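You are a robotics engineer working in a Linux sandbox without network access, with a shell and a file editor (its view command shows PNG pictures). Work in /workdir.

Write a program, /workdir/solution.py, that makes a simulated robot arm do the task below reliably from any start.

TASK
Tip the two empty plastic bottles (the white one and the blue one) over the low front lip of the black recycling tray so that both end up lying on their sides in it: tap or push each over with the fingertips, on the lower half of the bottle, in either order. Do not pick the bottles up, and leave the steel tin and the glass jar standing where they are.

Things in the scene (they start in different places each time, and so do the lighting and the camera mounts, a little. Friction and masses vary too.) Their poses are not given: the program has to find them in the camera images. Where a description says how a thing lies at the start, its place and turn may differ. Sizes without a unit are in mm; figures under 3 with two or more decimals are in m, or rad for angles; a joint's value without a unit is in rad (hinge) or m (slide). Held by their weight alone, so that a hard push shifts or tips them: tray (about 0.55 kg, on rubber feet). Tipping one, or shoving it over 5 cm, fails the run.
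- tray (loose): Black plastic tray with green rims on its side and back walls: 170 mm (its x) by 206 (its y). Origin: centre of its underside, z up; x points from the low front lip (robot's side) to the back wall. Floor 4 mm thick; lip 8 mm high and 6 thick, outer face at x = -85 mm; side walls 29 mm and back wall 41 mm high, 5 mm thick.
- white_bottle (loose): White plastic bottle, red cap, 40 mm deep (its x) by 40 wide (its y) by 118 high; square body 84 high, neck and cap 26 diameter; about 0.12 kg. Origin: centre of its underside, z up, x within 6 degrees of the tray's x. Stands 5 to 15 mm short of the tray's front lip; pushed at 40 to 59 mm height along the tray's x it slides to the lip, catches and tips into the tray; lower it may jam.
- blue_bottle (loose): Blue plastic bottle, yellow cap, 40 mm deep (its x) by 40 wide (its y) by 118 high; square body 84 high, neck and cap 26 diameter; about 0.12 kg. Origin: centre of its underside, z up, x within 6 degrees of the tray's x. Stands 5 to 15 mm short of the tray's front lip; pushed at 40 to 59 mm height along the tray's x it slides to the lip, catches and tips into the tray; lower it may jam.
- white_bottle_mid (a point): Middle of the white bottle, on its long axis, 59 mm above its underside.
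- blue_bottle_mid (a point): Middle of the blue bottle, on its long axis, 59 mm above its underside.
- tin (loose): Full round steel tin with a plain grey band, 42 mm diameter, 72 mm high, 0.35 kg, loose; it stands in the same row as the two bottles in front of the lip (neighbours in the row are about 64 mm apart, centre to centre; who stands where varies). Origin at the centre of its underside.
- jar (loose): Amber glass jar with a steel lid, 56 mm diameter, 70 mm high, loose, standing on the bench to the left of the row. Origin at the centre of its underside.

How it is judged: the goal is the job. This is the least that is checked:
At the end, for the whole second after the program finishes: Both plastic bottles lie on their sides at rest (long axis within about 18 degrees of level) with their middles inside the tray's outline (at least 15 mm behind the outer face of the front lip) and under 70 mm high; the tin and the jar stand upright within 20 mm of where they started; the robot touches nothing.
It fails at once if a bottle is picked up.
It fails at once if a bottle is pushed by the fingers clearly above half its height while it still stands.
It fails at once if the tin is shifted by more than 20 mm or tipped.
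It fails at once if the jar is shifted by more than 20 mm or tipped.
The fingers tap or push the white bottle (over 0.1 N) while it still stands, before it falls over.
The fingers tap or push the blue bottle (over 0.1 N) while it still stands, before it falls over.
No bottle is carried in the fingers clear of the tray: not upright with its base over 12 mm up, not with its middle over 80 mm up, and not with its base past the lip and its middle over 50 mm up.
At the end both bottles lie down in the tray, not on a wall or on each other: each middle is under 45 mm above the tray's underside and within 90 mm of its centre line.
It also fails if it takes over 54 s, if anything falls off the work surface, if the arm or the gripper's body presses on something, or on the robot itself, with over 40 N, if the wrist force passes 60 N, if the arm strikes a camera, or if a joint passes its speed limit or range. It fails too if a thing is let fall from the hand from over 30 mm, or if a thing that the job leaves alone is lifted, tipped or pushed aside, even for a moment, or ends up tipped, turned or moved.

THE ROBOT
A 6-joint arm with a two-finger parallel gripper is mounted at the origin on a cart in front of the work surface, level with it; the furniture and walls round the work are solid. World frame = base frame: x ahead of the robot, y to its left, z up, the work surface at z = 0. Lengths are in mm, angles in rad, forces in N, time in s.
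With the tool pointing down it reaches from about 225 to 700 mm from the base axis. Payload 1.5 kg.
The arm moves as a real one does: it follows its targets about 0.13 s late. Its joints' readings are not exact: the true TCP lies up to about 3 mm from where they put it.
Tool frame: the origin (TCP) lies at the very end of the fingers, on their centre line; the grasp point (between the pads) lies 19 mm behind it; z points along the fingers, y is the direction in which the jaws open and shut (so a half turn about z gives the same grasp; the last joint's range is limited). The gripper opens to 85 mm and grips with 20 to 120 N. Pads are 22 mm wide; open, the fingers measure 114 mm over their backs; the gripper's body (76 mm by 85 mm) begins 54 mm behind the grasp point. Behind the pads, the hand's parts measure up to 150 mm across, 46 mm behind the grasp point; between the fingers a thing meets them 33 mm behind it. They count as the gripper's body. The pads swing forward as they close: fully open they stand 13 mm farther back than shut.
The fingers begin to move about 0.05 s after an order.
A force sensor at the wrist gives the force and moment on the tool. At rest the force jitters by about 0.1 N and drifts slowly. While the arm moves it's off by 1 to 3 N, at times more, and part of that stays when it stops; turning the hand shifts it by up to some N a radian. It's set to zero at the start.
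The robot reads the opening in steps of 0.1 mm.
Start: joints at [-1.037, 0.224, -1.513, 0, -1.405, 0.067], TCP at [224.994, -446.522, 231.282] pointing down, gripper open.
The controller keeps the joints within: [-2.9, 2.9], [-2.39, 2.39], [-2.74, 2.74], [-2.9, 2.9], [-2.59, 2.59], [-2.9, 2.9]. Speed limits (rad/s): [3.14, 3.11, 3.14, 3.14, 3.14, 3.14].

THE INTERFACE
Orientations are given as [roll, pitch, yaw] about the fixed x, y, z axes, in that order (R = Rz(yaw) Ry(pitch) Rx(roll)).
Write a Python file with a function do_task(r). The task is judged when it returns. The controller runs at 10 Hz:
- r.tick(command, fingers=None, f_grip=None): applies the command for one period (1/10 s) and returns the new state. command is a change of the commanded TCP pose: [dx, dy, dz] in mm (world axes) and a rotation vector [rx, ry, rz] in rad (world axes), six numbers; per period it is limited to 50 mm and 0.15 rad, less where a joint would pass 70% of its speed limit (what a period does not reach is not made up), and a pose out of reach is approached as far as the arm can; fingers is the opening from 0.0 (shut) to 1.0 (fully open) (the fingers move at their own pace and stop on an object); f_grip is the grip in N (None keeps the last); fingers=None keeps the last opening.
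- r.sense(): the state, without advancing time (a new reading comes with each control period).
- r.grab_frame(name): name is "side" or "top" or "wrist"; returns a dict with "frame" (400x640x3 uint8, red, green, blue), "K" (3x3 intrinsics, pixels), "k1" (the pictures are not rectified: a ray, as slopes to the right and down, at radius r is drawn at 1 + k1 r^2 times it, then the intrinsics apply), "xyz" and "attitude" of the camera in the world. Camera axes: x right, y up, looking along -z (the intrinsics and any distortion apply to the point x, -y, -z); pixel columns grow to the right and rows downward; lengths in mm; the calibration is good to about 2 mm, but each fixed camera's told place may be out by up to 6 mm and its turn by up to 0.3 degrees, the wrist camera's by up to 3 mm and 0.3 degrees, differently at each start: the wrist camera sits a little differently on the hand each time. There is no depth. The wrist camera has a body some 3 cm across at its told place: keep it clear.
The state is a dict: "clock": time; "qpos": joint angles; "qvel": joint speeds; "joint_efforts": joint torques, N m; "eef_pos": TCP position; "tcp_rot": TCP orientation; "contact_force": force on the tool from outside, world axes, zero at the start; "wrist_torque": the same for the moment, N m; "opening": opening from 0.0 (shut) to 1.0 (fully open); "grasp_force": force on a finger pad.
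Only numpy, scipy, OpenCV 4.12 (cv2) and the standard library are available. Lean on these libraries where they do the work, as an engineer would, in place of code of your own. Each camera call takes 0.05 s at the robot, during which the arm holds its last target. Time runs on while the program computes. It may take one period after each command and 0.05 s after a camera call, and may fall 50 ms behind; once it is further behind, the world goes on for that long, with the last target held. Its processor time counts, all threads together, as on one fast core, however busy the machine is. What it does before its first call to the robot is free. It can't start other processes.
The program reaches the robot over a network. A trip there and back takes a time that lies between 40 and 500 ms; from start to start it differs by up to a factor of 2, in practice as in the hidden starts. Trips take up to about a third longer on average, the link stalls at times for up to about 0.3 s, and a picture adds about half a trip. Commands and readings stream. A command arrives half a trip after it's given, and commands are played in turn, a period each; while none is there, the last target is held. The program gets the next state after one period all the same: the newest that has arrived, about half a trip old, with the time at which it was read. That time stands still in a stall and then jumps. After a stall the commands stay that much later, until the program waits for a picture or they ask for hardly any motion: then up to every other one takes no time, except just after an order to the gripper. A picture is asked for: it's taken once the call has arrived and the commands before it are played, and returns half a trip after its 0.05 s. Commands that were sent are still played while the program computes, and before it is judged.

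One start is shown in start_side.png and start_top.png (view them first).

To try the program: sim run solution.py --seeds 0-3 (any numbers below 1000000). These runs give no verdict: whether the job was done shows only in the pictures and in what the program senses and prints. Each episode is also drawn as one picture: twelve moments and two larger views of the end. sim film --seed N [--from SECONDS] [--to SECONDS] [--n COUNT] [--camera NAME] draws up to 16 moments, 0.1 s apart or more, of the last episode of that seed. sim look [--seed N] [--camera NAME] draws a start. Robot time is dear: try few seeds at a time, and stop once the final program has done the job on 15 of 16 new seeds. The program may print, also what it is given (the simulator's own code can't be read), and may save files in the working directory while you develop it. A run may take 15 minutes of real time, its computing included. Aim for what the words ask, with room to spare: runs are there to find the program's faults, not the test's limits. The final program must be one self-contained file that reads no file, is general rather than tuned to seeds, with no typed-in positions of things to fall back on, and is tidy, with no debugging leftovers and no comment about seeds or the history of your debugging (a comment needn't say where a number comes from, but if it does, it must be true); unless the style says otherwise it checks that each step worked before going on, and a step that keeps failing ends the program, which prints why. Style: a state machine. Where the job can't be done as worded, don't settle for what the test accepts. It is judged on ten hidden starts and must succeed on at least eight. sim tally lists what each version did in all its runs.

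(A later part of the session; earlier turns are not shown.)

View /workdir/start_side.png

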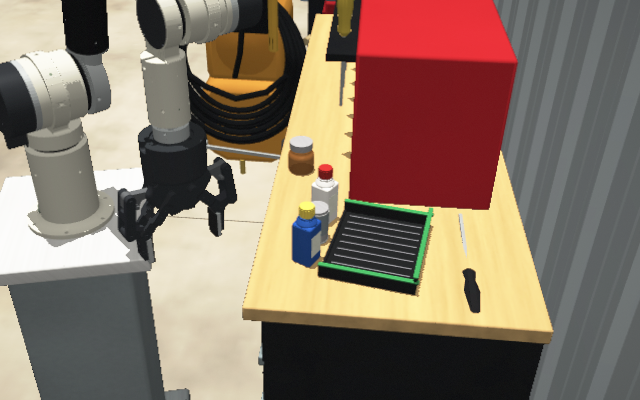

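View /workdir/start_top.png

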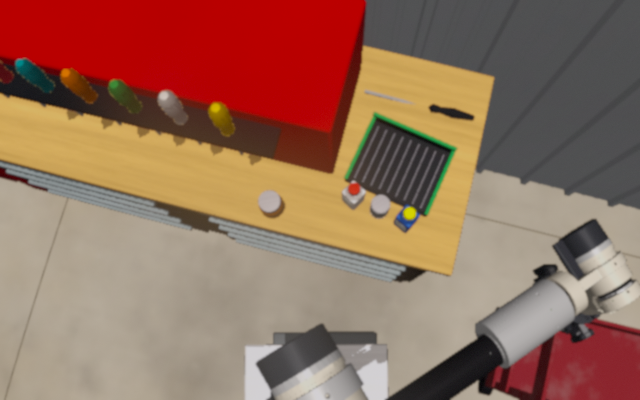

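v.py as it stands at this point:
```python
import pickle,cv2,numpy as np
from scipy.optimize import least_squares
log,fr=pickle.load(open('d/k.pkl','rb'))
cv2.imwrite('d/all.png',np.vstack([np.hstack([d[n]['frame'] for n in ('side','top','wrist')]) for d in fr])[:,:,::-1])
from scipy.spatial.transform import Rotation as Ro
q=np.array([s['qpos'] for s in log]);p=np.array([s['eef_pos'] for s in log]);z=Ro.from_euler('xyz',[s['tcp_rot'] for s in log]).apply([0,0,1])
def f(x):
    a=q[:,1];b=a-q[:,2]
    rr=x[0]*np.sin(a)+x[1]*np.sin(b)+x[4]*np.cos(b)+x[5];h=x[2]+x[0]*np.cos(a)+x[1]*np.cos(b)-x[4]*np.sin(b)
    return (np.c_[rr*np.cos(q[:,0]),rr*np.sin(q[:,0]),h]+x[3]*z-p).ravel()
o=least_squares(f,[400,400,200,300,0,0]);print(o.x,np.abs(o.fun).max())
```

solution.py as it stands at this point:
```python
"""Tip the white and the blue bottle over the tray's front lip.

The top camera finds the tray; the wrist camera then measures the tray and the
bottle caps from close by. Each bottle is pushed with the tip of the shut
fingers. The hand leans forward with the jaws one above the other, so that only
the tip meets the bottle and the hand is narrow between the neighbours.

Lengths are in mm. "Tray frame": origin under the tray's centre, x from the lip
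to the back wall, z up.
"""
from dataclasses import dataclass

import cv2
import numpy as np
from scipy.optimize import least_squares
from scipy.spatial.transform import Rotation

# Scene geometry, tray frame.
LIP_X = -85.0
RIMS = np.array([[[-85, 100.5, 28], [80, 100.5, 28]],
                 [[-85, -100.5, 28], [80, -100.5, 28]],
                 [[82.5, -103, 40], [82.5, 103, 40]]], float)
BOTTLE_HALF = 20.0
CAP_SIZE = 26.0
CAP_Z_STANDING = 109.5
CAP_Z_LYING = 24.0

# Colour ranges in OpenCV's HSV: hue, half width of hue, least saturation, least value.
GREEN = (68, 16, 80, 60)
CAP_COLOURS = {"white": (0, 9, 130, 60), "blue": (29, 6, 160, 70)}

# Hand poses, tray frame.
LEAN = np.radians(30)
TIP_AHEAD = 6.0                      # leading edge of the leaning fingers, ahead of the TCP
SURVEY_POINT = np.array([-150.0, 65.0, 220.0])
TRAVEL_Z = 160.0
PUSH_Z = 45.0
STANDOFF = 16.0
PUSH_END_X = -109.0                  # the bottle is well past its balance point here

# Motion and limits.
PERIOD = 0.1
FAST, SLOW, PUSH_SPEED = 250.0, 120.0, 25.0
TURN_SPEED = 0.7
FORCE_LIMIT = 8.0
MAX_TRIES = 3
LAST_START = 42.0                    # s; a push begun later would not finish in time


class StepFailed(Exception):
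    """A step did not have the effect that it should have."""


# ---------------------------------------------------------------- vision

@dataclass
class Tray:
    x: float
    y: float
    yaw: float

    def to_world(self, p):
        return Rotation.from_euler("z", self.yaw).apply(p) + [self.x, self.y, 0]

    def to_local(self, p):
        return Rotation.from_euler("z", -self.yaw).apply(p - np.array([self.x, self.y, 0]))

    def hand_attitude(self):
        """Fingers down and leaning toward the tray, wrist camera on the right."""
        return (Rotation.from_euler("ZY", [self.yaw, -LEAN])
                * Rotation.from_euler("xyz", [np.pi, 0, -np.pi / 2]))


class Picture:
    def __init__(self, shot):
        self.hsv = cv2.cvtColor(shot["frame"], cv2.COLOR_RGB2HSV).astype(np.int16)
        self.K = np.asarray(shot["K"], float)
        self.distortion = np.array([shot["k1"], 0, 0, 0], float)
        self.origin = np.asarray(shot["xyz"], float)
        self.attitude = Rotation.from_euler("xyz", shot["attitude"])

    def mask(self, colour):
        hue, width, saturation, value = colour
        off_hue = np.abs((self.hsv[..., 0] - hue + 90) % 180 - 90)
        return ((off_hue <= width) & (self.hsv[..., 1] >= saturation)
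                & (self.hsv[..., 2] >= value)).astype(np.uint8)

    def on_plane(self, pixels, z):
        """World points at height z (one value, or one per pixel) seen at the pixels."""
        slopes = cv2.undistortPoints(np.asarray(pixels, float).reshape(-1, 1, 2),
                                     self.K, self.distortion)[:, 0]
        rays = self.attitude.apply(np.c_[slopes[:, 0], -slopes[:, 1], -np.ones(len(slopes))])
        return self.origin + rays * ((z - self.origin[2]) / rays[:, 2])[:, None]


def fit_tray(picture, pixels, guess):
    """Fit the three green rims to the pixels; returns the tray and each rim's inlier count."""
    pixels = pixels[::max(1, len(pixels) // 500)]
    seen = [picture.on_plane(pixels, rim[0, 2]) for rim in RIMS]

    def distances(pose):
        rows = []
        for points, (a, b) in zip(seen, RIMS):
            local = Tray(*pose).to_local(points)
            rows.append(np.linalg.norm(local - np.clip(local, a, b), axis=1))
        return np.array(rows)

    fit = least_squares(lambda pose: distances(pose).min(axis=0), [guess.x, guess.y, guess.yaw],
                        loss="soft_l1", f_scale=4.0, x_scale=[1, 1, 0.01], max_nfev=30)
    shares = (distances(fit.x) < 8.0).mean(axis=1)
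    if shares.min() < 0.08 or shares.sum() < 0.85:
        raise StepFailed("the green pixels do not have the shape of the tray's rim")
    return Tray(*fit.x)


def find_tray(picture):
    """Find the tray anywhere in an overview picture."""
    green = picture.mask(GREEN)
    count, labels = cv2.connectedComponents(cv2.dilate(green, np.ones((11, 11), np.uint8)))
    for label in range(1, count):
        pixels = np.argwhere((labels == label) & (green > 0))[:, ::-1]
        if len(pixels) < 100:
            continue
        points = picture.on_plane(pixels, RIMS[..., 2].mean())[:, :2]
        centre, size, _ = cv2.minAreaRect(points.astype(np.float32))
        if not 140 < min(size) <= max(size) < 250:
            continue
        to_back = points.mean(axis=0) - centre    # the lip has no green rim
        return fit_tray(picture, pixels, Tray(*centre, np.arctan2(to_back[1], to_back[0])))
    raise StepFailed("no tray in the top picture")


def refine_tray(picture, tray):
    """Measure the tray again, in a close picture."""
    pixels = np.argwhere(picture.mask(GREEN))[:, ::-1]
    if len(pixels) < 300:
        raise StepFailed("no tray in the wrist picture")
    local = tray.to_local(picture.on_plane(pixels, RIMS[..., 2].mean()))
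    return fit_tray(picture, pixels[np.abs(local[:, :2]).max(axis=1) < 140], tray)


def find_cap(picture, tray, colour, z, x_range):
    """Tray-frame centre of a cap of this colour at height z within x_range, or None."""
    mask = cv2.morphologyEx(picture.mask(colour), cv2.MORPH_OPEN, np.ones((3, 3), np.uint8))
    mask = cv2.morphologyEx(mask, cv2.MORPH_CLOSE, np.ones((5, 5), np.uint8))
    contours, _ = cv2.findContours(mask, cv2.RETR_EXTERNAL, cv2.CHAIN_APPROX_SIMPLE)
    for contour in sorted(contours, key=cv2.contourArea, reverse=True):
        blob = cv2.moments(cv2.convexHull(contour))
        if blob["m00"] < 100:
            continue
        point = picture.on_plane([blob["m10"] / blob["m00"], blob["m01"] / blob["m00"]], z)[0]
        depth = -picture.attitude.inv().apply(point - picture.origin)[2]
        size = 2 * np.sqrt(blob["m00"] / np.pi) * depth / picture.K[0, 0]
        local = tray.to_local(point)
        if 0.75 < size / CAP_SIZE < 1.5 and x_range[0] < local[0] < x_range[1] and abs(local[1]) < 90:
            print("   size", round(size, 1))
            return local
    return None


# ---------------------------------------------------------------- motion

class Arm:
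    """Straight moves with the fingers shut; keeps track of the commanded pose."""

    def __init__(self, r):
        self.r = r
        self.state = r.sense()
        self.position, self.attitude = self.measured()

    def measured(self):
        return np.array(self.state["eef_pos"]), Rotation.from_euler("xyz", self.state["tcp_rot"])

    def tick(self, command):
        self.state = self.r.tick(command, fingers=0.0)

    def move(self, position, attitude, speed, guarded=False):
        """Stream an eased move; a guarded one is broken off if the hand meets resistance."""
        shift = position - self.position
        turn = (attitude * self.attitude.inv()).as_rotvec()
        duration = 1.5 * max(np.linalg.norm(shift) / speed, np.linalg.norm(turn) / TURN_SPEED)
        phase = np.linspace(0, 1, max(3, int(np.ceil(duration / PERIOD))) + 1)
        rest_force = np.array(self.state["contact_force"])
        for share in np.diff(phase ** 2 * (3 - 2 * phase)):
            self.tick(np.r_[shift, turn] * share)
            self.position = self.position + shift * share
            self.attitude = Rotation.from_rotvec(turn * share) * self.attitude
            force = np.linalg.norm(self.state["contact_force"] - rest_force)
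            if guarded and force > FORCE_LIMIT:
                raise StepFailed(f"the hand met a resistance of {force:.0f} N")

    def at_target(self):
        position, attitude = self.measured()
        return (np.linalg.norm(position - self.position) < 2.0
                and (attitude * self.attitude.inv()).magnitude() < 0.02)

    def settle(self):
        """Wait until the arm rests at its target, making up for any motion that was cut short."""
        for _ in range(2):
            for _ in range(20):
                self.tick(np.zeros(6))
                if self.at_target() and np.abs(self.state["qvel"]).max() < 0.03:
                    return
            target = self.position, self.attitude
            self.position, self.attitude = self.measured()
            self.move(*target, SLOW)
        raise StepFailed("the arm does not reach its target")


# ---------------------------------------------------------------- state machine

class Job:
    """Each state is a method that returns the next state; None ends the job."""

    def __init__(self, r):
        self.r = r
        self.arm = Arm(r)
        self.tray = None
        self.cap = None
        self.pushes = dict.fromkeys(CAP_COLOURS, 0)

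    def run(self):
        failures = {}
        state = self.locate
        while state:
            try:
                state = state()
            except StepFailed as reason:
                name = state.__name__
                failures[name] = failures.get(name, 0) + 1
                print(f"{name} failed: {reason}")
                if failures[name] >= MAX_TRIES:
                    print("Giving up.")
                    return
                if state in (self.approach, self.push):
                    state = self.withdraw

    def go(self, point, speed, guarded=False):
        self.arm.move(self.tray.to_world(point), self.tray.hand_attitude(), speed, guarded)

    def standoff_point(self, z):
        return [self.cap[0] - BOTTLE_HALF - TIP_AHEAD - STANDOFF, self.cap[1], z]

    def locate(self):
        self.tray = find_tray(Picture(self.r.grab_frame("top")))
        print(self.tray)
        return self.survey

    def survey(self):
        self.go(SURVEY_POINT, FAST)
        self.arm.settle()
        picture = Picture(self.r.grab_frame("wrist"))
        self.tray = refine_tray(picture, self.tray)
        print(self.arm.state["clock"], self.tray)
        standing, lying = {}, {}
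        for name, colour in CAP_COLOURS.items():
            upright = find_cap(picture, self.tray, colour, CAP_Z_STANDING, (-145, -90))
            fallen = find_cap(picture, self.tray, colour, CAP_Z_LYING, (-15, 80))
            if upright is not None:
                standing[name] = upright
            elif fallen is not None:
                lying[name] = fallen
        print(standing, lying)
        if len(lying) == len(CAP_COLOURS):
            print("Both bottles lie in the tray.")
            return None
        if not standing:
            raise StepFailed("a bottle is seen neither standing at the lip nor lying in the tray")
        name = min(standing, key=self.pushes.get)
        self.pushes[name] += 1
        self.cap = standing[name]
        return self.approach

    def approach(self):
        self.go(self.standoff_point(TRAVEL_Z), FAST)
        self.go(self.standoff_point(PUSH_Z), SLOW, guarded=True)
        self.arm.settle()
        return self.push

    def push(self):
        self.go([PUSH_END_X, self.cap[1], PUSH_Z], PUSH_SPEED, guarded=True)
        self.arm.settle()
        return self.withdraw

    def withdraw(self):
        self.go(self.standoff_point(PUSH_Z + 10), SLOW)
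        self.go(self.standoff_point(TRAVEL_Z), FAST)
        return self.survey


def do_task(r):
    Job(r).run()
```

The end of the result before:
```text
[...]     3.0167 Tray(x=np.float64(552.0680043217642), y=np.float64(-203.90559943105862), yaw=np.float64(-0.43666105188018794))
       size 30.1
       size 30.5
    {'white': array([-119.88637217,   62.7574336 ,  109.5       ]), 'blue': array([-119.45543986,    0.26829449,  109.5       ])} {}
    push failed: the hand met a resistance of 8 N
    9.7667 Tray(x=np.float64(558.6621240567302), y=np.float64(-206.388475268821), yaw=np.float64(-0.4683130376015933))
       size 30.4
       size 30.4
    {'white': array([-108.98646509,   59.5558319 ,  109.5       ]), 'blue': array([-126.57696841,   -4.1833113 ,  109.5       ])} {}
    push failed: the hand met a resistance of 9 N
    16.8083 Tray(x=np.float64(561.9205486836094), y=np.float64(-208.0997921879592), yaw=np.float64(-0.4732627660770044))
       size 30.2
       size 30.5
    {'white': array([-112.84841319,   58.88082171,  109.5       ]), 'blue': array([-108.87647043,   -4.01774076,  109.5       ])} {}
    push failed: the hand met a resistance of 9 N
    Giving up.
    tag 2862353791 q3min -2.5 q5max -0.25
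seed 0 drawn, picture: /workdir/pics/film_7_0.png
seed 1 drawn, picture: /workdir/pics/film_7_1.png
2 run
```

```bash
cd /workdir; sim film --seed 0 --from 6 --to 9.6 --n 12 --camera side; cat > pl.py <<'E'
import pickle,sys,numpy as np
from scipy.spatial.transform import Rotation as Ro
log,fr=pickle.load(open('d/r_%s.pkl'%sys.argv[1],'rb'));x,y,yaw,t0,t1=map(float,sys.argv[2:7]);R=Ro.from_euler('z',-yaw)
for s in log:
    if t0<s['clock']<t1: print(round(s['clock'],2),R.apply(s['eef_pos']-[x,y,0]).round(1),R.apply(s['contact_force']).round(2),R.apply(s['wrist_torque']).round(3),round(s['opening'],3))
E
python3 pl.py 2862353791 552.07 -203.9 -0.4367 5 8.5
```

```text
picture: /workdir/pics/part_0_0.png
5.07 [-162.2   62.3   50.2] [-0.82 -0.41 -0.04] [ 0.011  0.35  -0.001] 0.0
5.17 [-162.4   62.3   46.3] [-0.64 -0.17  0.09] [-0.002  0.353 -0.029] 0.0
5.27 [-162.2   62.4   45.2] [-0.58  0.15 -0.12] [0.005 0.338 0.008] 0.0
5.37 [-161.9   62.5   45.3] [-0.58  0.06  0.34] [-0.002  0.332 -0.005] 0.0
5.47 [-161.8   62.6   45.4] [-0.69  0.03  0.27] [0.004 0.339 0.011] 0.0
5.57 [-161.8   62.6   45.4] [-0.6   0.07  0.34] [-0.015  0.337  0.011] 0.0
5.67 [-161.8   62.6   45.4] [-0.69  0.07  0.26] [ 0.007  0.349 -0.004] 0.0
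5.77 [-161.8   62.1   45.1] [-0.63  0.05  0.33] [-0.015  0.341  0.   ] 0.0
5.87 [-162.    61.6   44.1] [-0.36  0.01  0.22] [ 0.012  0.328 -0.015] 0.0
5.97 [-161.9   61.1   43.3] [-1.32 -0.42 -0.24] [ 0.001  0.372 -0.013] 0.0
6.07 [-159.5   61.6   44.3] [-0.22 -0.39  0.49] [ 0.014  0.354 -0.008] 0.0
6.17 [-157.1   62.2   45.1] [-0.54 -0.19 -0.03] [ 0.007  0.324 -0.017] 0.0
6.27 [-155.2   62.3   45.3] [-0.9  -0.11  0.25] [-0.009  0.33  -0.022] 0.0
6.37 [-153.3   62.4   45.4] [-0.97 -0.21 -0.37] [ 0.007  0.338 -0.018] 0.0
6.47 [-151.3   62.5   45.4] [-1.29 -0.18 -0.15] [-0.018  0.432 -0.033] -0.0
6.57 [-149.2   62.5   45.4] [-1.12  0.09  0.02] [-0.013  0.378 -0.013] -0.0
6.67 [-146.9   62.5   45.5] [-0.99 -0.32  0.33] [-0.01   0.411 -0.011] -0.0
6.77 [-144.6   62.5   45.5] [-0.9  -0.36  0.11] [-0.017  0.393  0.004] -0.0
6.87 [-142.3   62.4   45.5] [-1.65 -0.17  0.74] [-0.078  0.468 -0.059] -0.0
6.97 [-139.9   62.4   45.5] [-2.27 -0.57  1.43] [-0.097  0.451 -0.069] -0.0
7.07 [-137.4   62.4   45.5] [-1.76 -1.01  1.31] [-0.119  0.451 -0.101] -0.0
7.17 [-134.9   62.4   45.5] [-2.73 -0.85  1.43] [-0.155  0.444 -0.122] -0.0
7.27 [-132.4   62.4   45.5] [-3.1  -1.91  2.65] [-0.231  0.495 -0.166] -0.0
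7.37 [-130.    62.4   45.6] [-3.8  -2.07  3.77] [-0.268  0.472 -0.19 ] -0.0
7.47 [-127.5   62.5   45.6] [-3.76 -1.63  4.36] [-0.219  0.497 -0.163] -0.0
7.57 [-125.    62.8   45.8] [-5.63 -0.67  5.93] [-0.052  0.505 -0.035] -0.0
7.67 [-122.5   63.2   46. ] [-5.5  -0.43  6.68] [ 0.036  0.508 -0.001] -0.0
7.77 [-120.3   63.4   46.1] [-5.51  0.2   7.34] [0.064 0.485 0.044] -0.0
7.87 [-119.4   63.5   46.2] [-5.47  0.24  6.11] [0.056 0.504 0.023] -0.0
7.97 [-120.1   63.5   47.1] [0.74 0.12 0.31] [0.003 0.27  0.005] -0.0
8.07 [-128.7   62.8   48.4] [-2.14  0.62 -0.82] [ 0.001  0.381 -0.017] -0.0
8.17 [-140.2   62.3   50.8] [-0.17 -0.33 -0.12] [-0.015  0.355  0.001] -0.0
8.27 [-149.6   62.7   53.7] [-0.98 -0.29  0.1 ] [ 0.004  0.337 -0.   ] -0.0
8.37 [-156.9   62.8   55.4] [-1.12 -0.31  0.47] [0.004 0.349 0.008] 0.0
8.47 [-160.7   62.5   57.3] [-0.49 -0.   -0.47] [ 0.005  0.346 -0.005] -0.0
```

View /workdir/pics/part_0_0.png

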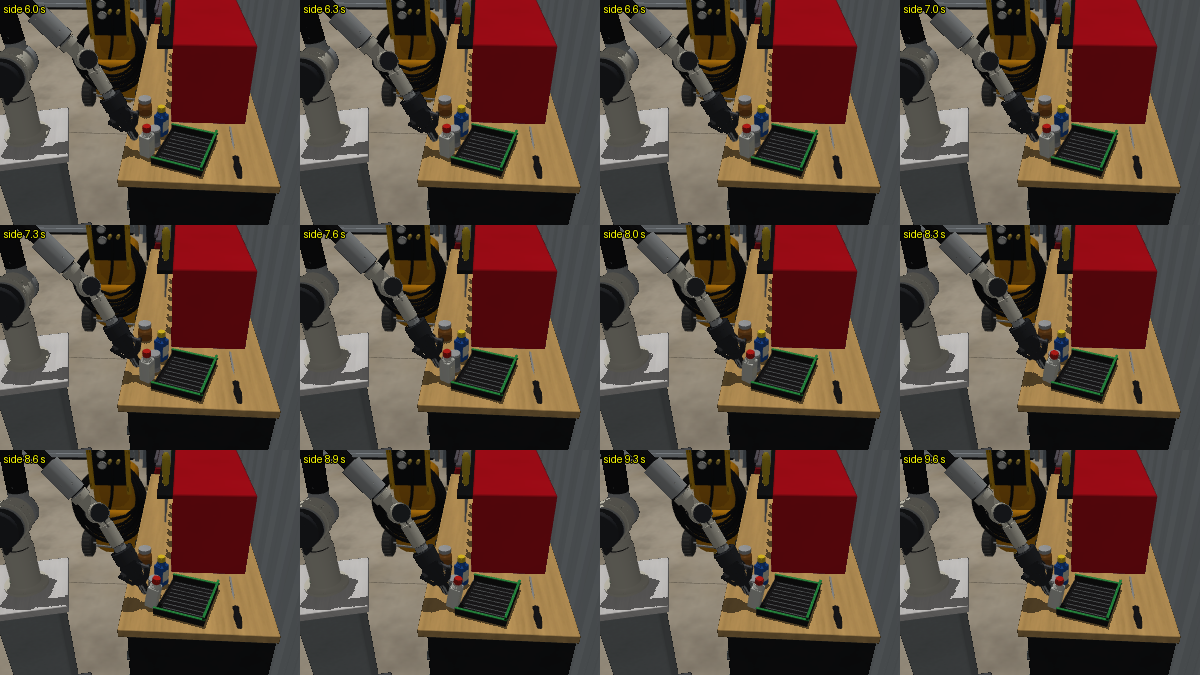

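```bash
cd /workdir; python3 - <<'E'
s=open('solution.py').read()
def rep(a,b):
    global s
    assert a in s,a
    s=s.replace(a,b)
rep("camera on the right","camera on the left")
rep("[np.pi, 0, -np.pi / 2]","[np.pi, 0, np.pi / 2]")
rep("[-150.0, 65.0, 220.0]","[-150.0, -65.0, 220.0]")
rep("TIP_AHEAD = 6.0                      # leading edge of the leaning fingers, ahead of the TCP","TIP = np.array([6.5, 0.0, 3.5])      # leading edge of the leaning fingers, from the TCP")
rep("TIP_AHEAD","TIP[0]")
rep("PUSH_Z = 45.0","PUSH_Z = 42.0")
rep("LIP_X = -85.0\n","LIP_X, LIP_Z = -85.0, 8.0\n")
rep("PUSH_END_X = -109.0                  # the bottle is well past its balance point here","TIP_ANGLE = np.radians(45)           # well past the bottle's balance point\nARC_LEAD = 4.0                       # the fingers start to rise this far before the lip is met")
rep('''    def move(self, position, attitude, speed, guarded=False):
        """Stream an eased move; a guarded one is broken off if the hand meets resistance."""
        shift = position - self.position
        turn = (attitude * self.attitude.inv()).as_rotvec()
        duration = 1.5 * max(np.linalg.norm(shift) / speed, np.linalg.norm(turn) / TURN_SPEED)
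''','''    def move(self, waypoints, attitude, speed, guarded=False):
        """Stream an eased move through the waypoints; if guarded, resistance breaks it off."""
        path = np.vstack([self.position, waypoints])
        along = np.r_[0, np.cumsum(np.linalg.norm(np.diff(path, axis=0), axis=1))]
        turn = (attitude * self.attitude.inv()).as_rotvec()
        duration = 1.5 * max(along[-1] / speed, np.linalg.norm(turn) / TURN_SPEED)
''')
rep('''        for share in np.diff(phase ** 2 * (3 - 2 * phase)):
            self.tick(np.r_[shift, turn] * share)
            self.position = self.position + shift * share
''','''        progress = phase ** 2 * (3 - 2 * phase)
        for done, share in zip(progress[1:], np.diff(progress)):
            position = np.array([np.interp(done * along[-1], along, axis) for axis in path.T])
            self.tick(np.r_[position - self.position, turn * share])
            self.position = position
''')
rep('''        self.go([PUSH_END_X, self.cap[1], PUSH_Z], PUSH_SPEED, guarded=True)
''','''        """Slide the bottle to the lip, then rise with it as it turns over the lip.

        The fingertip grips the plastic: going on level would hold the bottle's
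        back down and shove the tray instead.
        """
        pivot = np.array([LIP_X - ARC_LEAD, self.cap[1], LIP_Z])
        lever = [-2 * BOTTLE_HALF, 0, PUSH_Z + TIP[2] - LIP_Z]
        turns = Rotation.from_rotvec(np.outer(np.linspace(0, TIP_ANGLE, 10), [0, 1, 0]))
        self.go(pivot + turns.apply(lever) - TIP, PUSH_SPEED, guarded=True)
''')
rep("PUSH_Z + 10","PUSH_Z + 25")
rep("FAST, SLOW, PUSH_SPEED = 250.0, 120.0, 25.0","FAST, SLOW, PUSH_SPEED = 250.0, 120.0, 40.0")
open('solution.py','w').write(s)
E
sed -i "s/'q5max'/'q6',q[:,5].min().round(2),q[:,5].max().round(2),'q5max'/" tail.py
cat solution.py tail.py > dev.py; sim run dev.py --seeds 0-1
```

```text
seed 0: ran (22.05 s)
  peaks (forces smoothed over 0.04 s; joint_speed as a share of its limit): {'wrist_N': 6.02, 'joint_speed': 0.3}
  printed:
    Tray(x=np.float64(545.5496879889796), y=np.float64(-216.1064844466685), yaw=np.float64(-0.5829414582357982))
    4.9583 Tray(x=np.float64(543.2249072624305), y=np.float64(-217.7835343483353), yaw=np.float64(-0.5719225421952816))
       size 29.7
       size 24.8
    {'white': array([-114.84220316,  -60.72361151,  109.5       ]), 'blue': array([-111.94939178,   62.74442625,  109.5       ])} {}
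    12.1667 Tray(x=np.float64(543.4737780678848), y=np.float64(-217.78665511913223), yaw=np.float64(-0.5729689008010036))
       size 23.6
       size 21.3
    {'blue': array([-112.14980999,   60.63578071,  109.5       ])} {'white': array([ 14.41957839, -60.84275042,  24.        ])}
    20.2833 Tray(x=np.float64(544.5507140844608), y=np.float64(-217.97585640091464), yaw=np.float64(-0.5815421506398446))
       size 24.4
       size 25.2
    {} {'white': array([ 14.13735763, -61.05433088,  24.        ]), 'blue': array([15.89202165, 69.43348756, 24.        ])}
    Both bottles lie in the tray.
    tag 2973814168 q3min -2.52 q6 -1.19 0.07 q5max -0.23
seed 1: ran (22.64 s)
  peaks (forces smoothed over 0.04 s; joint_speed as a share of its limit): {'wrist_N': 6.13, 'joint_speed': 0.35}
  printed:
    Tray(x=np.float64(537.585390688861), y=np.float64(-195.2003746360635), yaw=np.float64(-0.4400632368737071))
    5.2167 Tray(x=np.float64(542.2232290111875), y=np.float64(-203.8820862022321), yaw=np.float64(-0.42618268721756086))
       size 29.8
       size 29.4
    {'white': array([-117.08107466,   63.57505654,  109.5       ]), 'blue': array([-117.04644999,    3.54113285,  109.5       ])} {}
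    13.3667 Tray(x=np.float64(542.7169174040723), y=np.float64(-204.21326357357404), yaw=np.float64(-0.4333702576363296))
       size 24.5
       size 29.7
    {'blue': array([-117.70991418,    2.65180831,  109.5       ])} {'white': array([15.12660521, 63.91910405, 24.        ])}
    21.0167 Tray(x=np.float64(542.643085423794), y=np.float64(-204.13197890660865), yaw=np.float64(-0.4354165119642579))
       size 24.5
       size 22.8
    {} {'white': array([15.09308376, 64.02516722, 24.        ]), 'blue': array([16.65404056,  1.22920554, 24.        ])}
    Both bottles lie in the tray.
    tag 2973749720 q3min -2.52 q6 -1.54 0.07 q5max -0.23
seed 0 drawn, picture: /workdir/pics/film_9_0.png
seed 1 drawn, picture: /workdir/pics/film_9_1.png
2 run
```

```bash
cd /workdir; python3 pl.py 2973749720 542.2 -203.9 -0.426 7.8 11.3;echo;  python3 pl.py 2973814168 543.2 -217.8 -0.572 7 10.3; cat > v.py <<'E'
import pickle,sys,cv2,numpy as np
rows=[]
for t in sys.argv[1:]:
    log,fr=pickle.load(open('d/r_%s.pkl'%t,'rb'))
    w=[f['frame'] for n,f in fr if n=='wrist']
    rows.append(np.hstack([w[0][:,100:540],w[1][:,100:540],w[-1][:,100:540],cv2.resize(fr[-1][1]['frame'][150:330,220:490],(600,400))]))
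cv2.imwrite('d/all.png',np.vstack(rows)[:,:,::-1])
E
python3 v.py 2973814168 2973749720
```

View /workdir/d/all.png

View /workdir/pics/film_9_0.png

```text
7.87 [-160.6   65.    43.3] [-0.98  0.82 -0.39] [-0.008  0.353  0.008] 0.0
7.97 [-160.3   64.6   42.1] [-0.41  0.9  -0.08] [0.018 0.335 0.017] 0.0
8.07 [-159.8   64.3   42.3] [-0.85  1.02  0.06] [-0.008  0.352  0.018] 0.0
8.17 [-159.7   63.9   42.4] [-0.52  0.87  0.09] [0.017 0.337 0.001] 0.0
8.27 [-159.6   63.6   42.4] [-0.71  0.86 -0.06] [0.008 0.332 0.009] 0.0
8.37 [-159.5   63.3   42.3] [-0.82  0.77  0.39] [0.005 0.336 0.02 ] 0.0
8.47 [-159.8   62.6   41.2] [-0.63  0.91 -0.18] [0.001 0.341 0.017] 0.0
8.57 [-159.5   62.    40.2] [-1.16  0.75 -0.39] [-0.013  0.349  0.017] 0.0
8.67 [-156.3   62.6   41.2] [-1.13  0.89 -0.25] [0.027 0.321 0.025] 0.0
8.77 [-153.1   63.1   42. ] [-0.55  0.97 -0.08] [0.011 0.34  0.016] 0.0
8.87 [-150.2   63.2   42.2] [-0.93  0.51  0.03] [0.022 0.337 0.01 ] 0.0
8.97 [-147.1   63.3   42.4] [-0.86  0.57 -0.25] [0.004 0.336 0.012] 0.0
9.07 [-143.7   63.3   42.4] [-0.68  0.89 -0.18] [ 0.009  0.328 -0.009] 0.0
9.17 [-140.3   63.3   42.4] [-1.11  0.57  0.05] [-0.013  0.391 -0.002] -0.0
9.27 [-136.9   63.4   42.7] [-1.11  0.95 -0.55] [-0.034  0.38   0.002] -0.0
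9.37 [-133.4   64.3   44.3] [-1.17  0.14 -0.23] [-0.057  0.442 -0.034] -0.0
9.47 [-130.1   64.9   47.1] [-1.43  0.72 -0.3 ] [-0.054  0.407 -0.013] -0.0
9.57 [-127.1   64.4   49.6] [-1.11  0.92  0.08] [-0.047  0.426 -0.027] -0.0
9.67 [-124.1   64.1   51.7] [-0.8   0.52 -0.16] [-0.029  0.417 -0.031] -0.0
9.77 [-120.9   63.8   53.5] [-1.23  0.49  0.5 ] [-0.066  0.398 -0.027] -0.0
9.87 [-117.7   63.6   55.1] [-1.3   0.17  0.84] [-0.107  0.374 -0.046] -0.0
9.97 [-114.4   63.5   56.5] [-1.71 -0.05  0.42] [-0.11   0.357 -0.046] -0.0
10.07 [-111.2   63.7   57.5] [-0.54  1.02 -0.09] [-0.011  0.345  0.021] -0.0
10.17 [-108.2   63.7   58.4] [-1.67  0.85  2.59] [-0.037  0.26   0.008] -0.0
10.27 [-105.3   63.7   59.2] [-1.26  0.51  3.53] [-0.054  0.175 -0.004] 0.0
10.37 [-102.7   63.7   59.8] [-1.73  0.47  4.82] [-0.055  0.043 -0.003] 0.0
10.47 [-100.4   63.8   60.2] [-1.75  0.56  5.85] [-0.053 -0.067 -0.018] 0.0
10.57 [-98.6  63.8  60.4] [-1.68  0.66  5.55] [-0.075 -0.118 -0.024] 0.0
10.67 [-97.2  63.9  60.6] [-1.48  0.53  5.8 ] [-0.066 -0.146 -0.023] 0.0
10.77 [-96.4  63.9  60.7] [-1.3   0.52  5.66] [-0.057 -0.166 -0.02 ] 0.0
10.87 [-96.1  63.9  60.7] [-1.26  0.56  5.71] [-0.059 -0.172 -0.014] 0.0
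10.97 [-96.2  63.8  60.7] [-1.19  0.82  6.19] [-0.031 -0.195 -0.008] 0.0
11.07 [-98.   62.8  60.5] [-0.34  0.88  0.76] [0.009 0.256 0.017] 0.0
11.17 [-107.2   61.5   59.8] [-0.52  0.55 -0.33] [0.012 0.345 0.017] 0.0
11.27 [-118.3   61.8   61.4] [-0.26  1.   -0.04] [-0.015  0.331  0.013] 0.0

7.07 [-157.8  -58.4   49.9] [-0.36 -1.46 -0.12] [-0.048  0.346 -0.009] 0.0
7.17 [-158.   -58.4   44.8] [-0.38 -0.72  0.32] [-0.06   0.351 -0.008] 0.0
7.27 [-158.   -58.8   42.5] [-0.4  -1.04 -0.65] [-0.032  0.347 -0.001] 0.0
7.37 [-157.5  -59.5   42.4] [ 0.01 -1.11 -0.24] [-0.034  0.336 -0.027] 0.0
7.47 [-157.3  -60.    42.5] [-0.08 -1.26 -0.39] [-0.048  0.343 -0.023] 0.0
7.57 [-157.2  -60.4   42.5] [-0.   -1.06 -0.37] [-0.027  0.325 -0.007] 0.0
7.67 [-157.1  -60.7   42.5] [-0.05 -1.04 -0.39] [-0.03   0.316  0.005] 0.0
7.77 [-157.5  -61.2   41.7] [-0.16 -0.97 -0.26] [-0.037  0.318 -0.013] 0.0
7.87 [-158.   -61.8   40.1] [-0.32 -1.13 -0.25] [-0.029  0.359  0.001] 0.0
7.97 [-155.6  -61.7   40.6] [-0.33 -1.28 -0.24] [-0.061  0.333 -0.014] 0.0
8.07 [-151.9  -61.3   41.8] [-0.52 -0.91 -0.19] [-0.034  0.338 -0.002] 0.0
8.17 [-148.9  -61.1   42.1] [-0.56 -1.44 -0.13] [-0.038  0.344 -0.008] 0.0
8.27 [-145.8  -61.    42.3] [-0.22 -1.22 -0.28] [-0.039  0.348 -0.012] 0.0
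8.37 [-142.4  -61.    42.4] [-0.68 -2.01 -0.2 ] [-0.066  0.416 -0.032] -0.0
8.47 [-139.   -61.    42.4] [-0.62 -1.6  -0.32] [-0.051  0.391 -0.018] -0.0
8.57 [-135.5  -60.6   43.1] [-0.16 -1.31 -1.01] [-0.055  0.379 -0.032] -0.0
8.67 [-131.5  -59.5   45.6] [-0.44 -1.79 -0.49] [-0.097  0.402 -0.018] -0.0
8.77 [-128.7  -60.    48.3] [ 0.1  -1.02 -0.52] [-0.068  0.399 -0.036] -0.0
8.87 [-125.8  -60.2   50.6] [-0.66 -1.45 -0.71] [-0.052  0.393 -0.031] -0.0
8.97 [-122.7  -60.5   52.5] [-0.45 -2.19  0.15] [-0.078  0.377 -0.029] -0.0
9.07 [-119.6  -60.6   54.2] [-0.69 -2.1  -0.05] [-0.107  0.371 -0.044] -0.0
9.17 [-116.3  -60.7   55.7] [-0.48 -1.55  0.16] [-0.087  0.35  -0.033] -0.0
9.27 [-113.   -60.7   57. ] [-0.73 -1.4   1.57] [-0.091  0.311 -0.036] -0.0
9.37 [-109.7  -60.7   58.1] [-1.05 -1.3   2.29] [-0.086  0.233 -0.041] 0.0
9.47 [-106.7  -60.7   58.9] [-0.81 -1.69  2.84] [-0.074  0.152 -0.02 ] 0.0
9.57 [-104.   -60.7   59.5] [-0.7  -1.51  3.48] [-0.078  0.074 -0.028] 0.0
9.67 [-101.6  -60.7   59.8] [-0.59 -1.73  4.12] [-0.072  0.026 -0.036] 0.0
9.77 [-99.7 -60.7  60. ] [-0.7  -1.42  4.21] [-0.074 -0.052 -0.021] 0.0
9.87 [-98.2 -60.7  60.1] [-0.46 -1.46  4.42] [-0.071 -0.09  -0.017] 0.0
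9.97 [-98.4 -61.1  59.1] [-0.59 -1.62 -0.45] [-0.046  0.335 -0.01 ] 0.0
10.07 [-98.  -61.2  59. ] [-0.22 -1.31 -0.26] [-0.039  0.324 -0.009] 0.0
10.17 [-97.7 -61.1  59.2] [-0.37 -1.28 -0.21] [-0.054  0.331  0.012] 0.0
10.27 [-97.7 -61.1  59.7] [ 0.39 -1.25 -0.13] [-0.06   0.268 -0.016] 0.0
```

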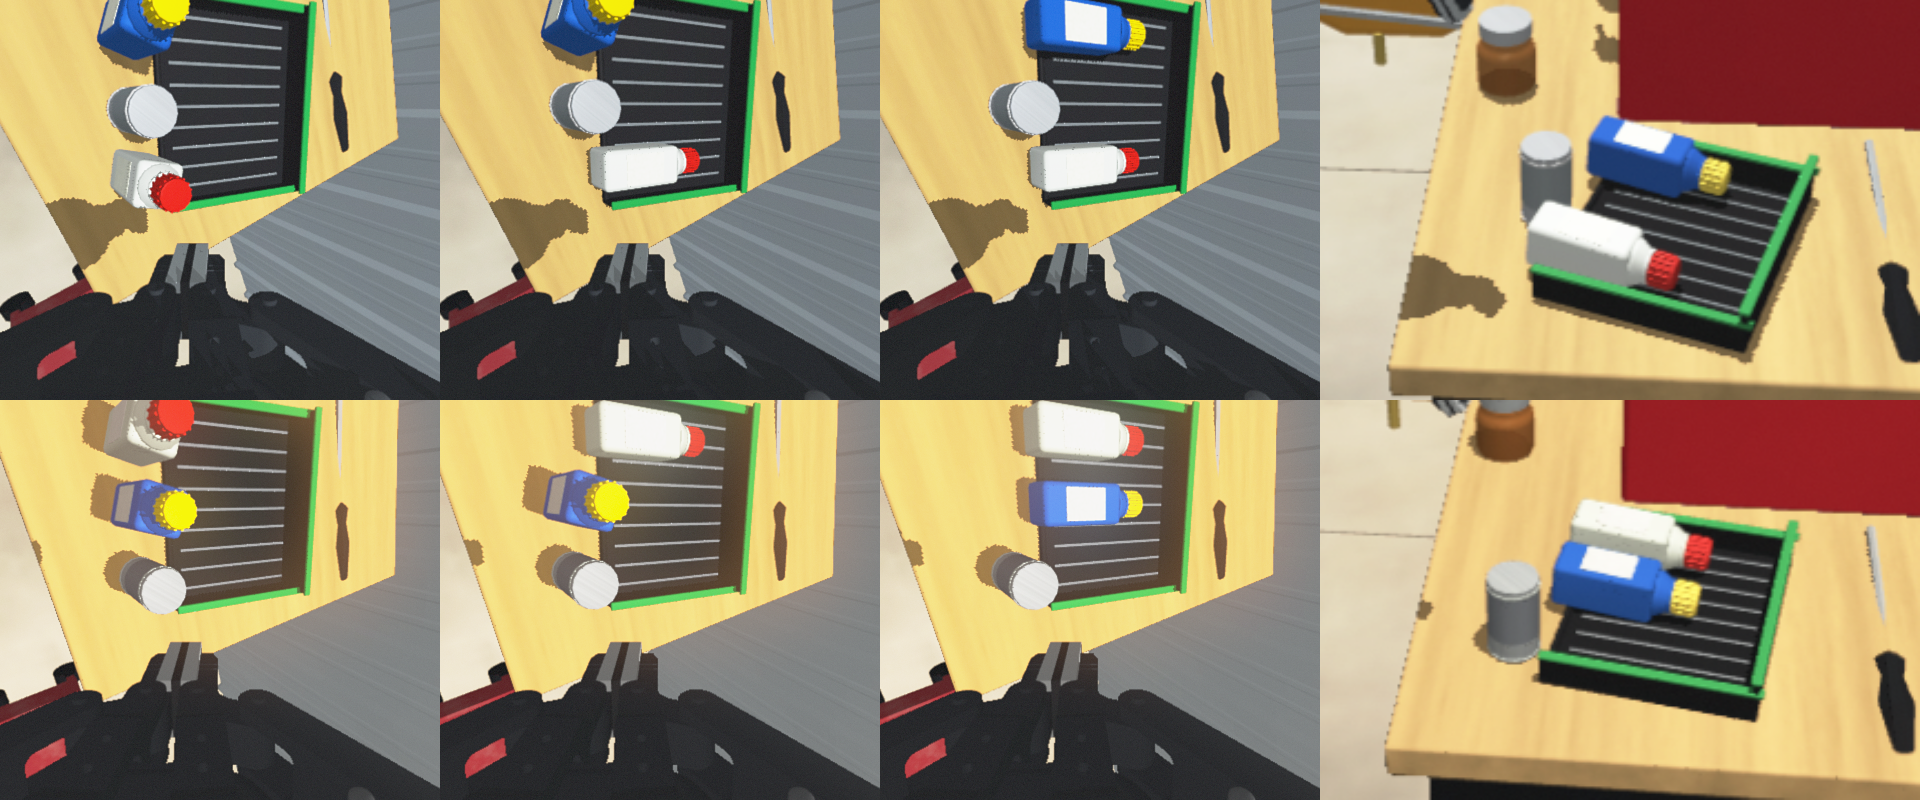

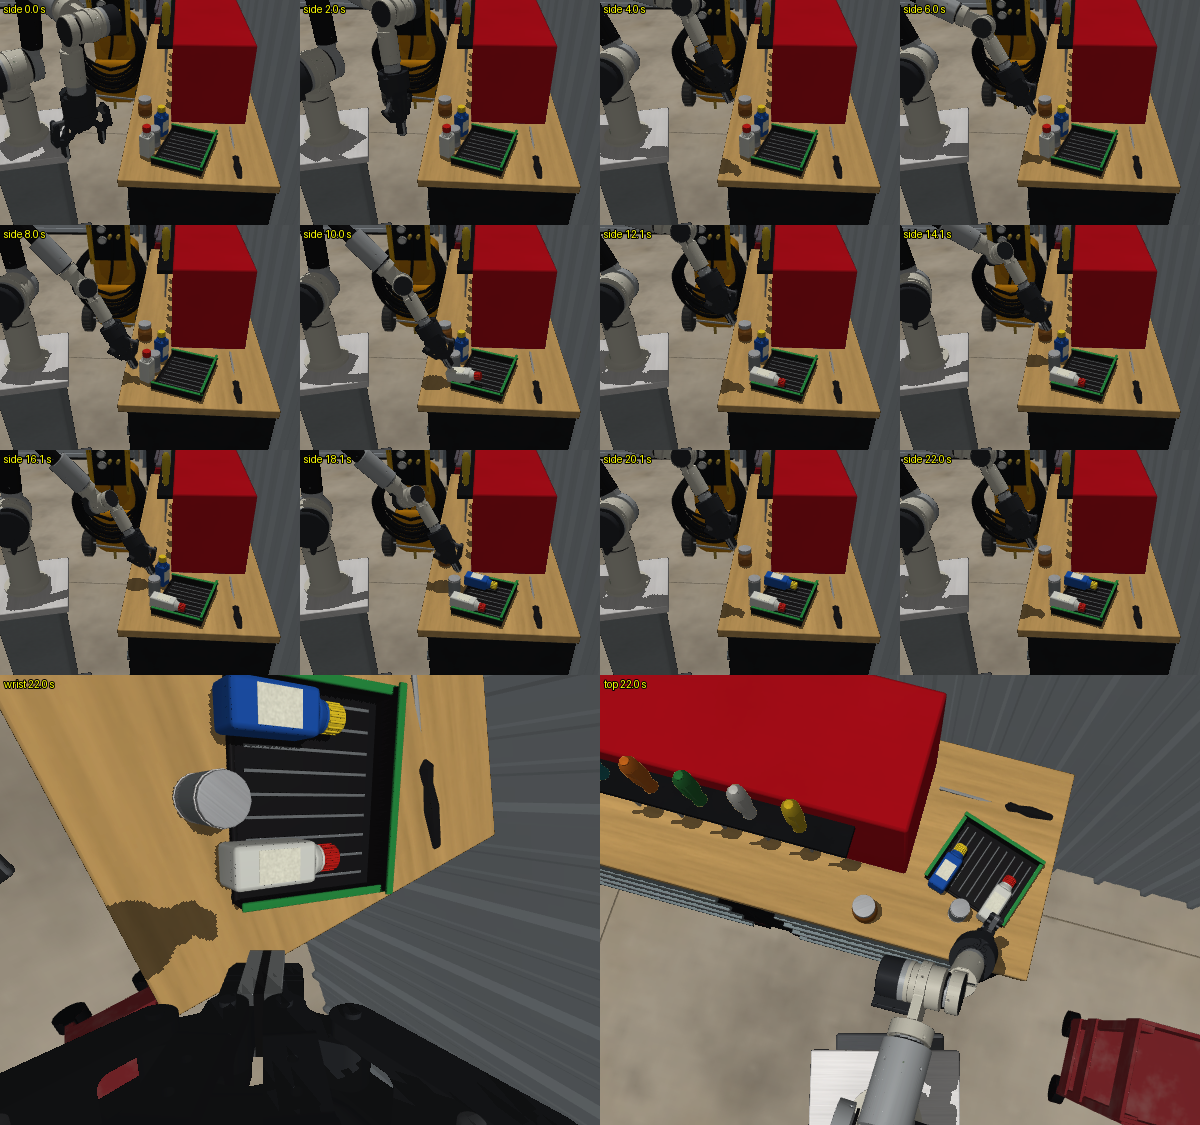

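```bash
cd /workdir; sim film --seed 0 --from 8.7 --to 10.2 --n 16 --camera side;  sim film --seed 0 --from 8.7 --to 10.2 --n 16 --camera wrist; ls -t pics | head -3
```

```text
picture: /workdir/pics/part_1_0.png
picture: /workdir/pics/part_2_0.png
part_2_0.png
part_1_0.png
film_9_1.png
```

```bash
cd /workdir; python3 - <<'E'
import cv2,numpy as np
a=cv2.imread('pics/part_1_0.png');h,w=a.shape[0]//4,a.shape[1]//4;print(a.shape)
t=[cv2.resize(a[i//4*h+105:i//4*h+180,i%4*w+115:i%4*w+215],None,fx=4.5,fy=4.5,interpolation=cv2.INTER_CUBIC) for i in range(16)]
cv2.imwrite('d/all.png',np.vstack([np.hstack(t[i:i+4]) for i in range(0,16,4)]))
E
```

View /workdir/d/all.png

View /workdir/pics/part_2_0.png

```text
(900, 1200, 3)
```

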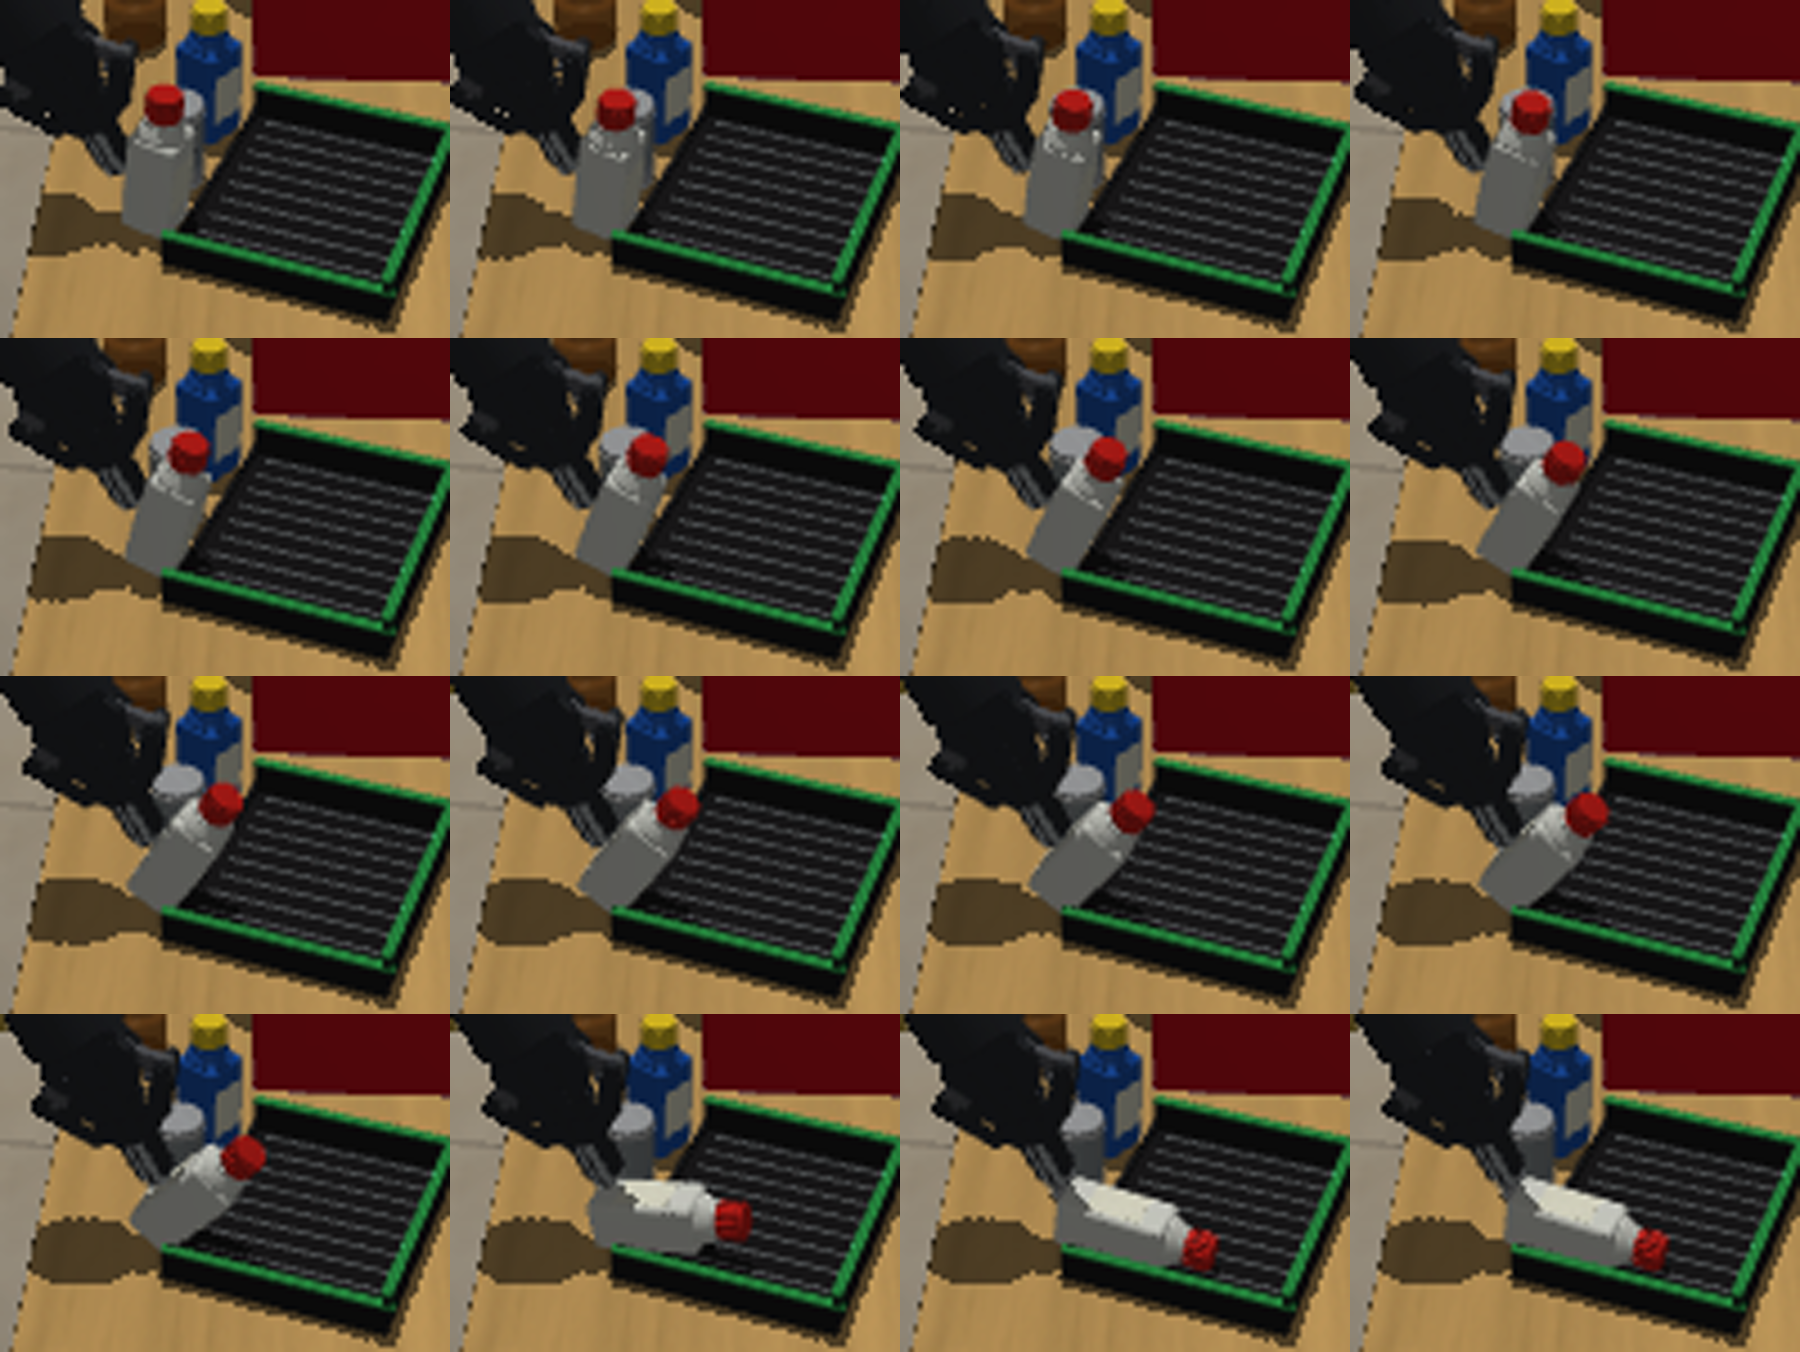

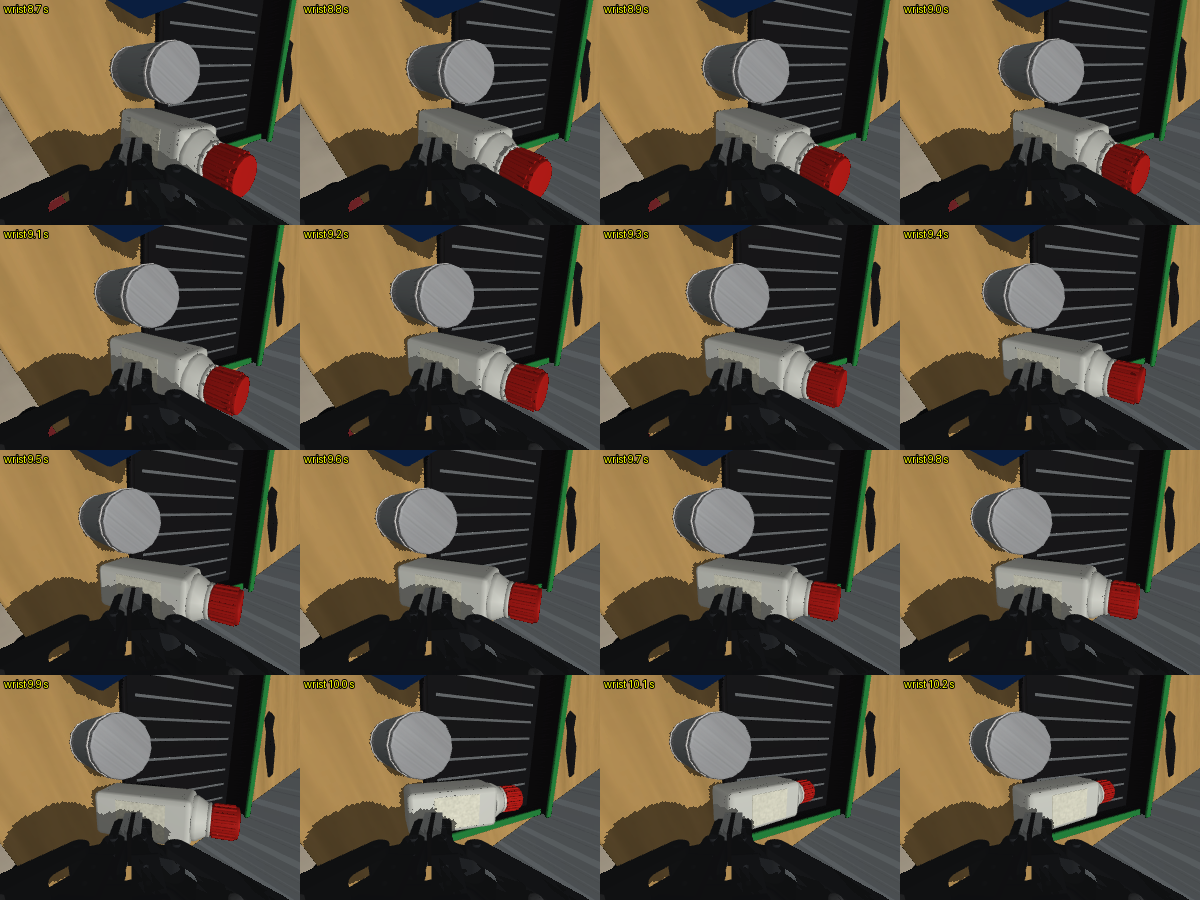

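```bash
cd /workdir; for s in $(seq 12 43); do sim look --seed $s --camera top >/dev/null; done; cat > v4.py <<'E'
import pickle,glob,cv2,numpy as np
from solution import *
log,fr=pickle.load(open('d/r_2973814168.pkl','rb'));f=dict(fr[0][1])
for p in sorted(glob.glob('pics/look_*.png')):
    if p.endswith('look_9.png'):continue
    f['frame']=cv2.imread(p)[:,:,::-1].copy();P=Picture(f)
    try:t=find_tray(P)
    except StepFailed as e: print(p,e);continue
    m=P.mask((0,10,130,30));m[220:]=0;m=cv2.morphologyEx(m,cv2.MORPH_OPEN,np.ones((3,3)))
    n,l,st,_=cv2.connectedComponentsWithStats(m);px=np.argwhere(l==1+st[1:,4].argmax())[:,::-1]
    L=t.to_local(P.on_plane(px,0));d=np.hypot(L[:,0]+135,L[:,1]-134)
    print(p,round(t.x),round(t.y),round(t.yaw,2),'clear',round(d.min()-15),L[d.argmin(),:2].round())
E
python3 v4.py
```

```text
pics/look_1.png 526 -200 -0.54 clear 42 [-87. 165.]
pics/look_10.png 511 -188 -0.58 clear 71 [-61. 178.]
pics/look_11.png 592 -199 -0.52 clear 22 [-102.  152.]
pics/look_12.png 562 -197 -0.45 clear 28 [-96. 152.]
pics/look_13.png 510 -198 -0.63 clear 89 [-39. 175.]
pics/look_14.png 523 -185 -0.52 clear 80 [-43. 160.]
pics/look_15.png 542 -184 -0.5 clear 72 [-54. 166.]
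pics/look_16.png 525 -205 -0.62 clear 50 [-77. 162.]
pics/look_17.png 527 -189 -0.55 clear 56 [-73. 169.]
pics/look_18.png 539 -199 -0.48 clear 66 [-68. 179.]
pics/look_19.png 527 -199 -0.59 clear 39 [-91. 165.]
pics/look_2.png 522 -186 -0.52 clear 67 [-59. 165.]
pics/look_20.png 537 -215 -0.49 clear 45 [-84. 165.]
pics/look_21.png 537 -155 -0.59 clear 58 [-65. 152.]
pics/look_22.png 561 -199 -0.5 clear 51 [-72. 154.]
pics/look_23.png 519 -213 -0.54 clear 81 [-62. 196.]
pics/look_24.png 544 -167 -0.46 clear 58 [-63. 146.]
pics/look_25.png 530 -181 -0.55 clear 72 [-61. 178.]
pics/look_26.png 586 -182 -0.49 clear 11 [-113.  149.]
pics/look_27.png 501 -184 -0.54 clear 72 [-52. 160.]
pics/look_28.png 521 -216 -0.51 clear 87 [-46. 183.]
pics/look_29.png 580 -184 -0.42 clear 33 [-91. 154.]
pics/look_3.png 561 -174 -0.54 clear 46 [-75. 146.]
pics/look_30.png 531 -190 -0.53 clear 58 [-72. 171.]
pics/look_31.png 507 -194 -0.53 clear 63 [-62. 160.]
pics/look_32.png 574 -182 -0.45 clear 49 [-74. 152.]
pics/look_33.png 532 -200 -0.44 clear 76 [-54. 176.]
pics/look_34.png 502 -185 -0.56 clear 78 [-48. 167.]
pics/look_35.png 555 -222 -0.49 clear 35 [-95. 165.]
pics/look_36.png 503 -228 -0.59 clear 66 [-69. 181.]
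pics/look_37.png 539 -188 -0.51 clear 71 [-54. 162.]
pics/look_38.png 515 -228 -0.71 clear 33 [-93. 158.]
pics/look_39.png no tray in the top picture
pics/look_4.png 551 -177 -0.53 clear 57 [-74. 171.]
pics/look_40.png 491 -210 -0.55 clear 83 [-54. 189.]
pics/look_41.png 547 -184 -0.43 clear 69 [-55. 161.]
pics/look_5.png 544 -183 -0.36 clear 71 [-55. 165.]
pics/look_6.png 574 -215 -0.54 clear 18 [-105.  147.]
pics/look_7.png 529 -173 -0.53 clear 65 [-66. 173.]
pics/look_8.png 551 -212 -0.59 clear 11 [-114.  149.]
```

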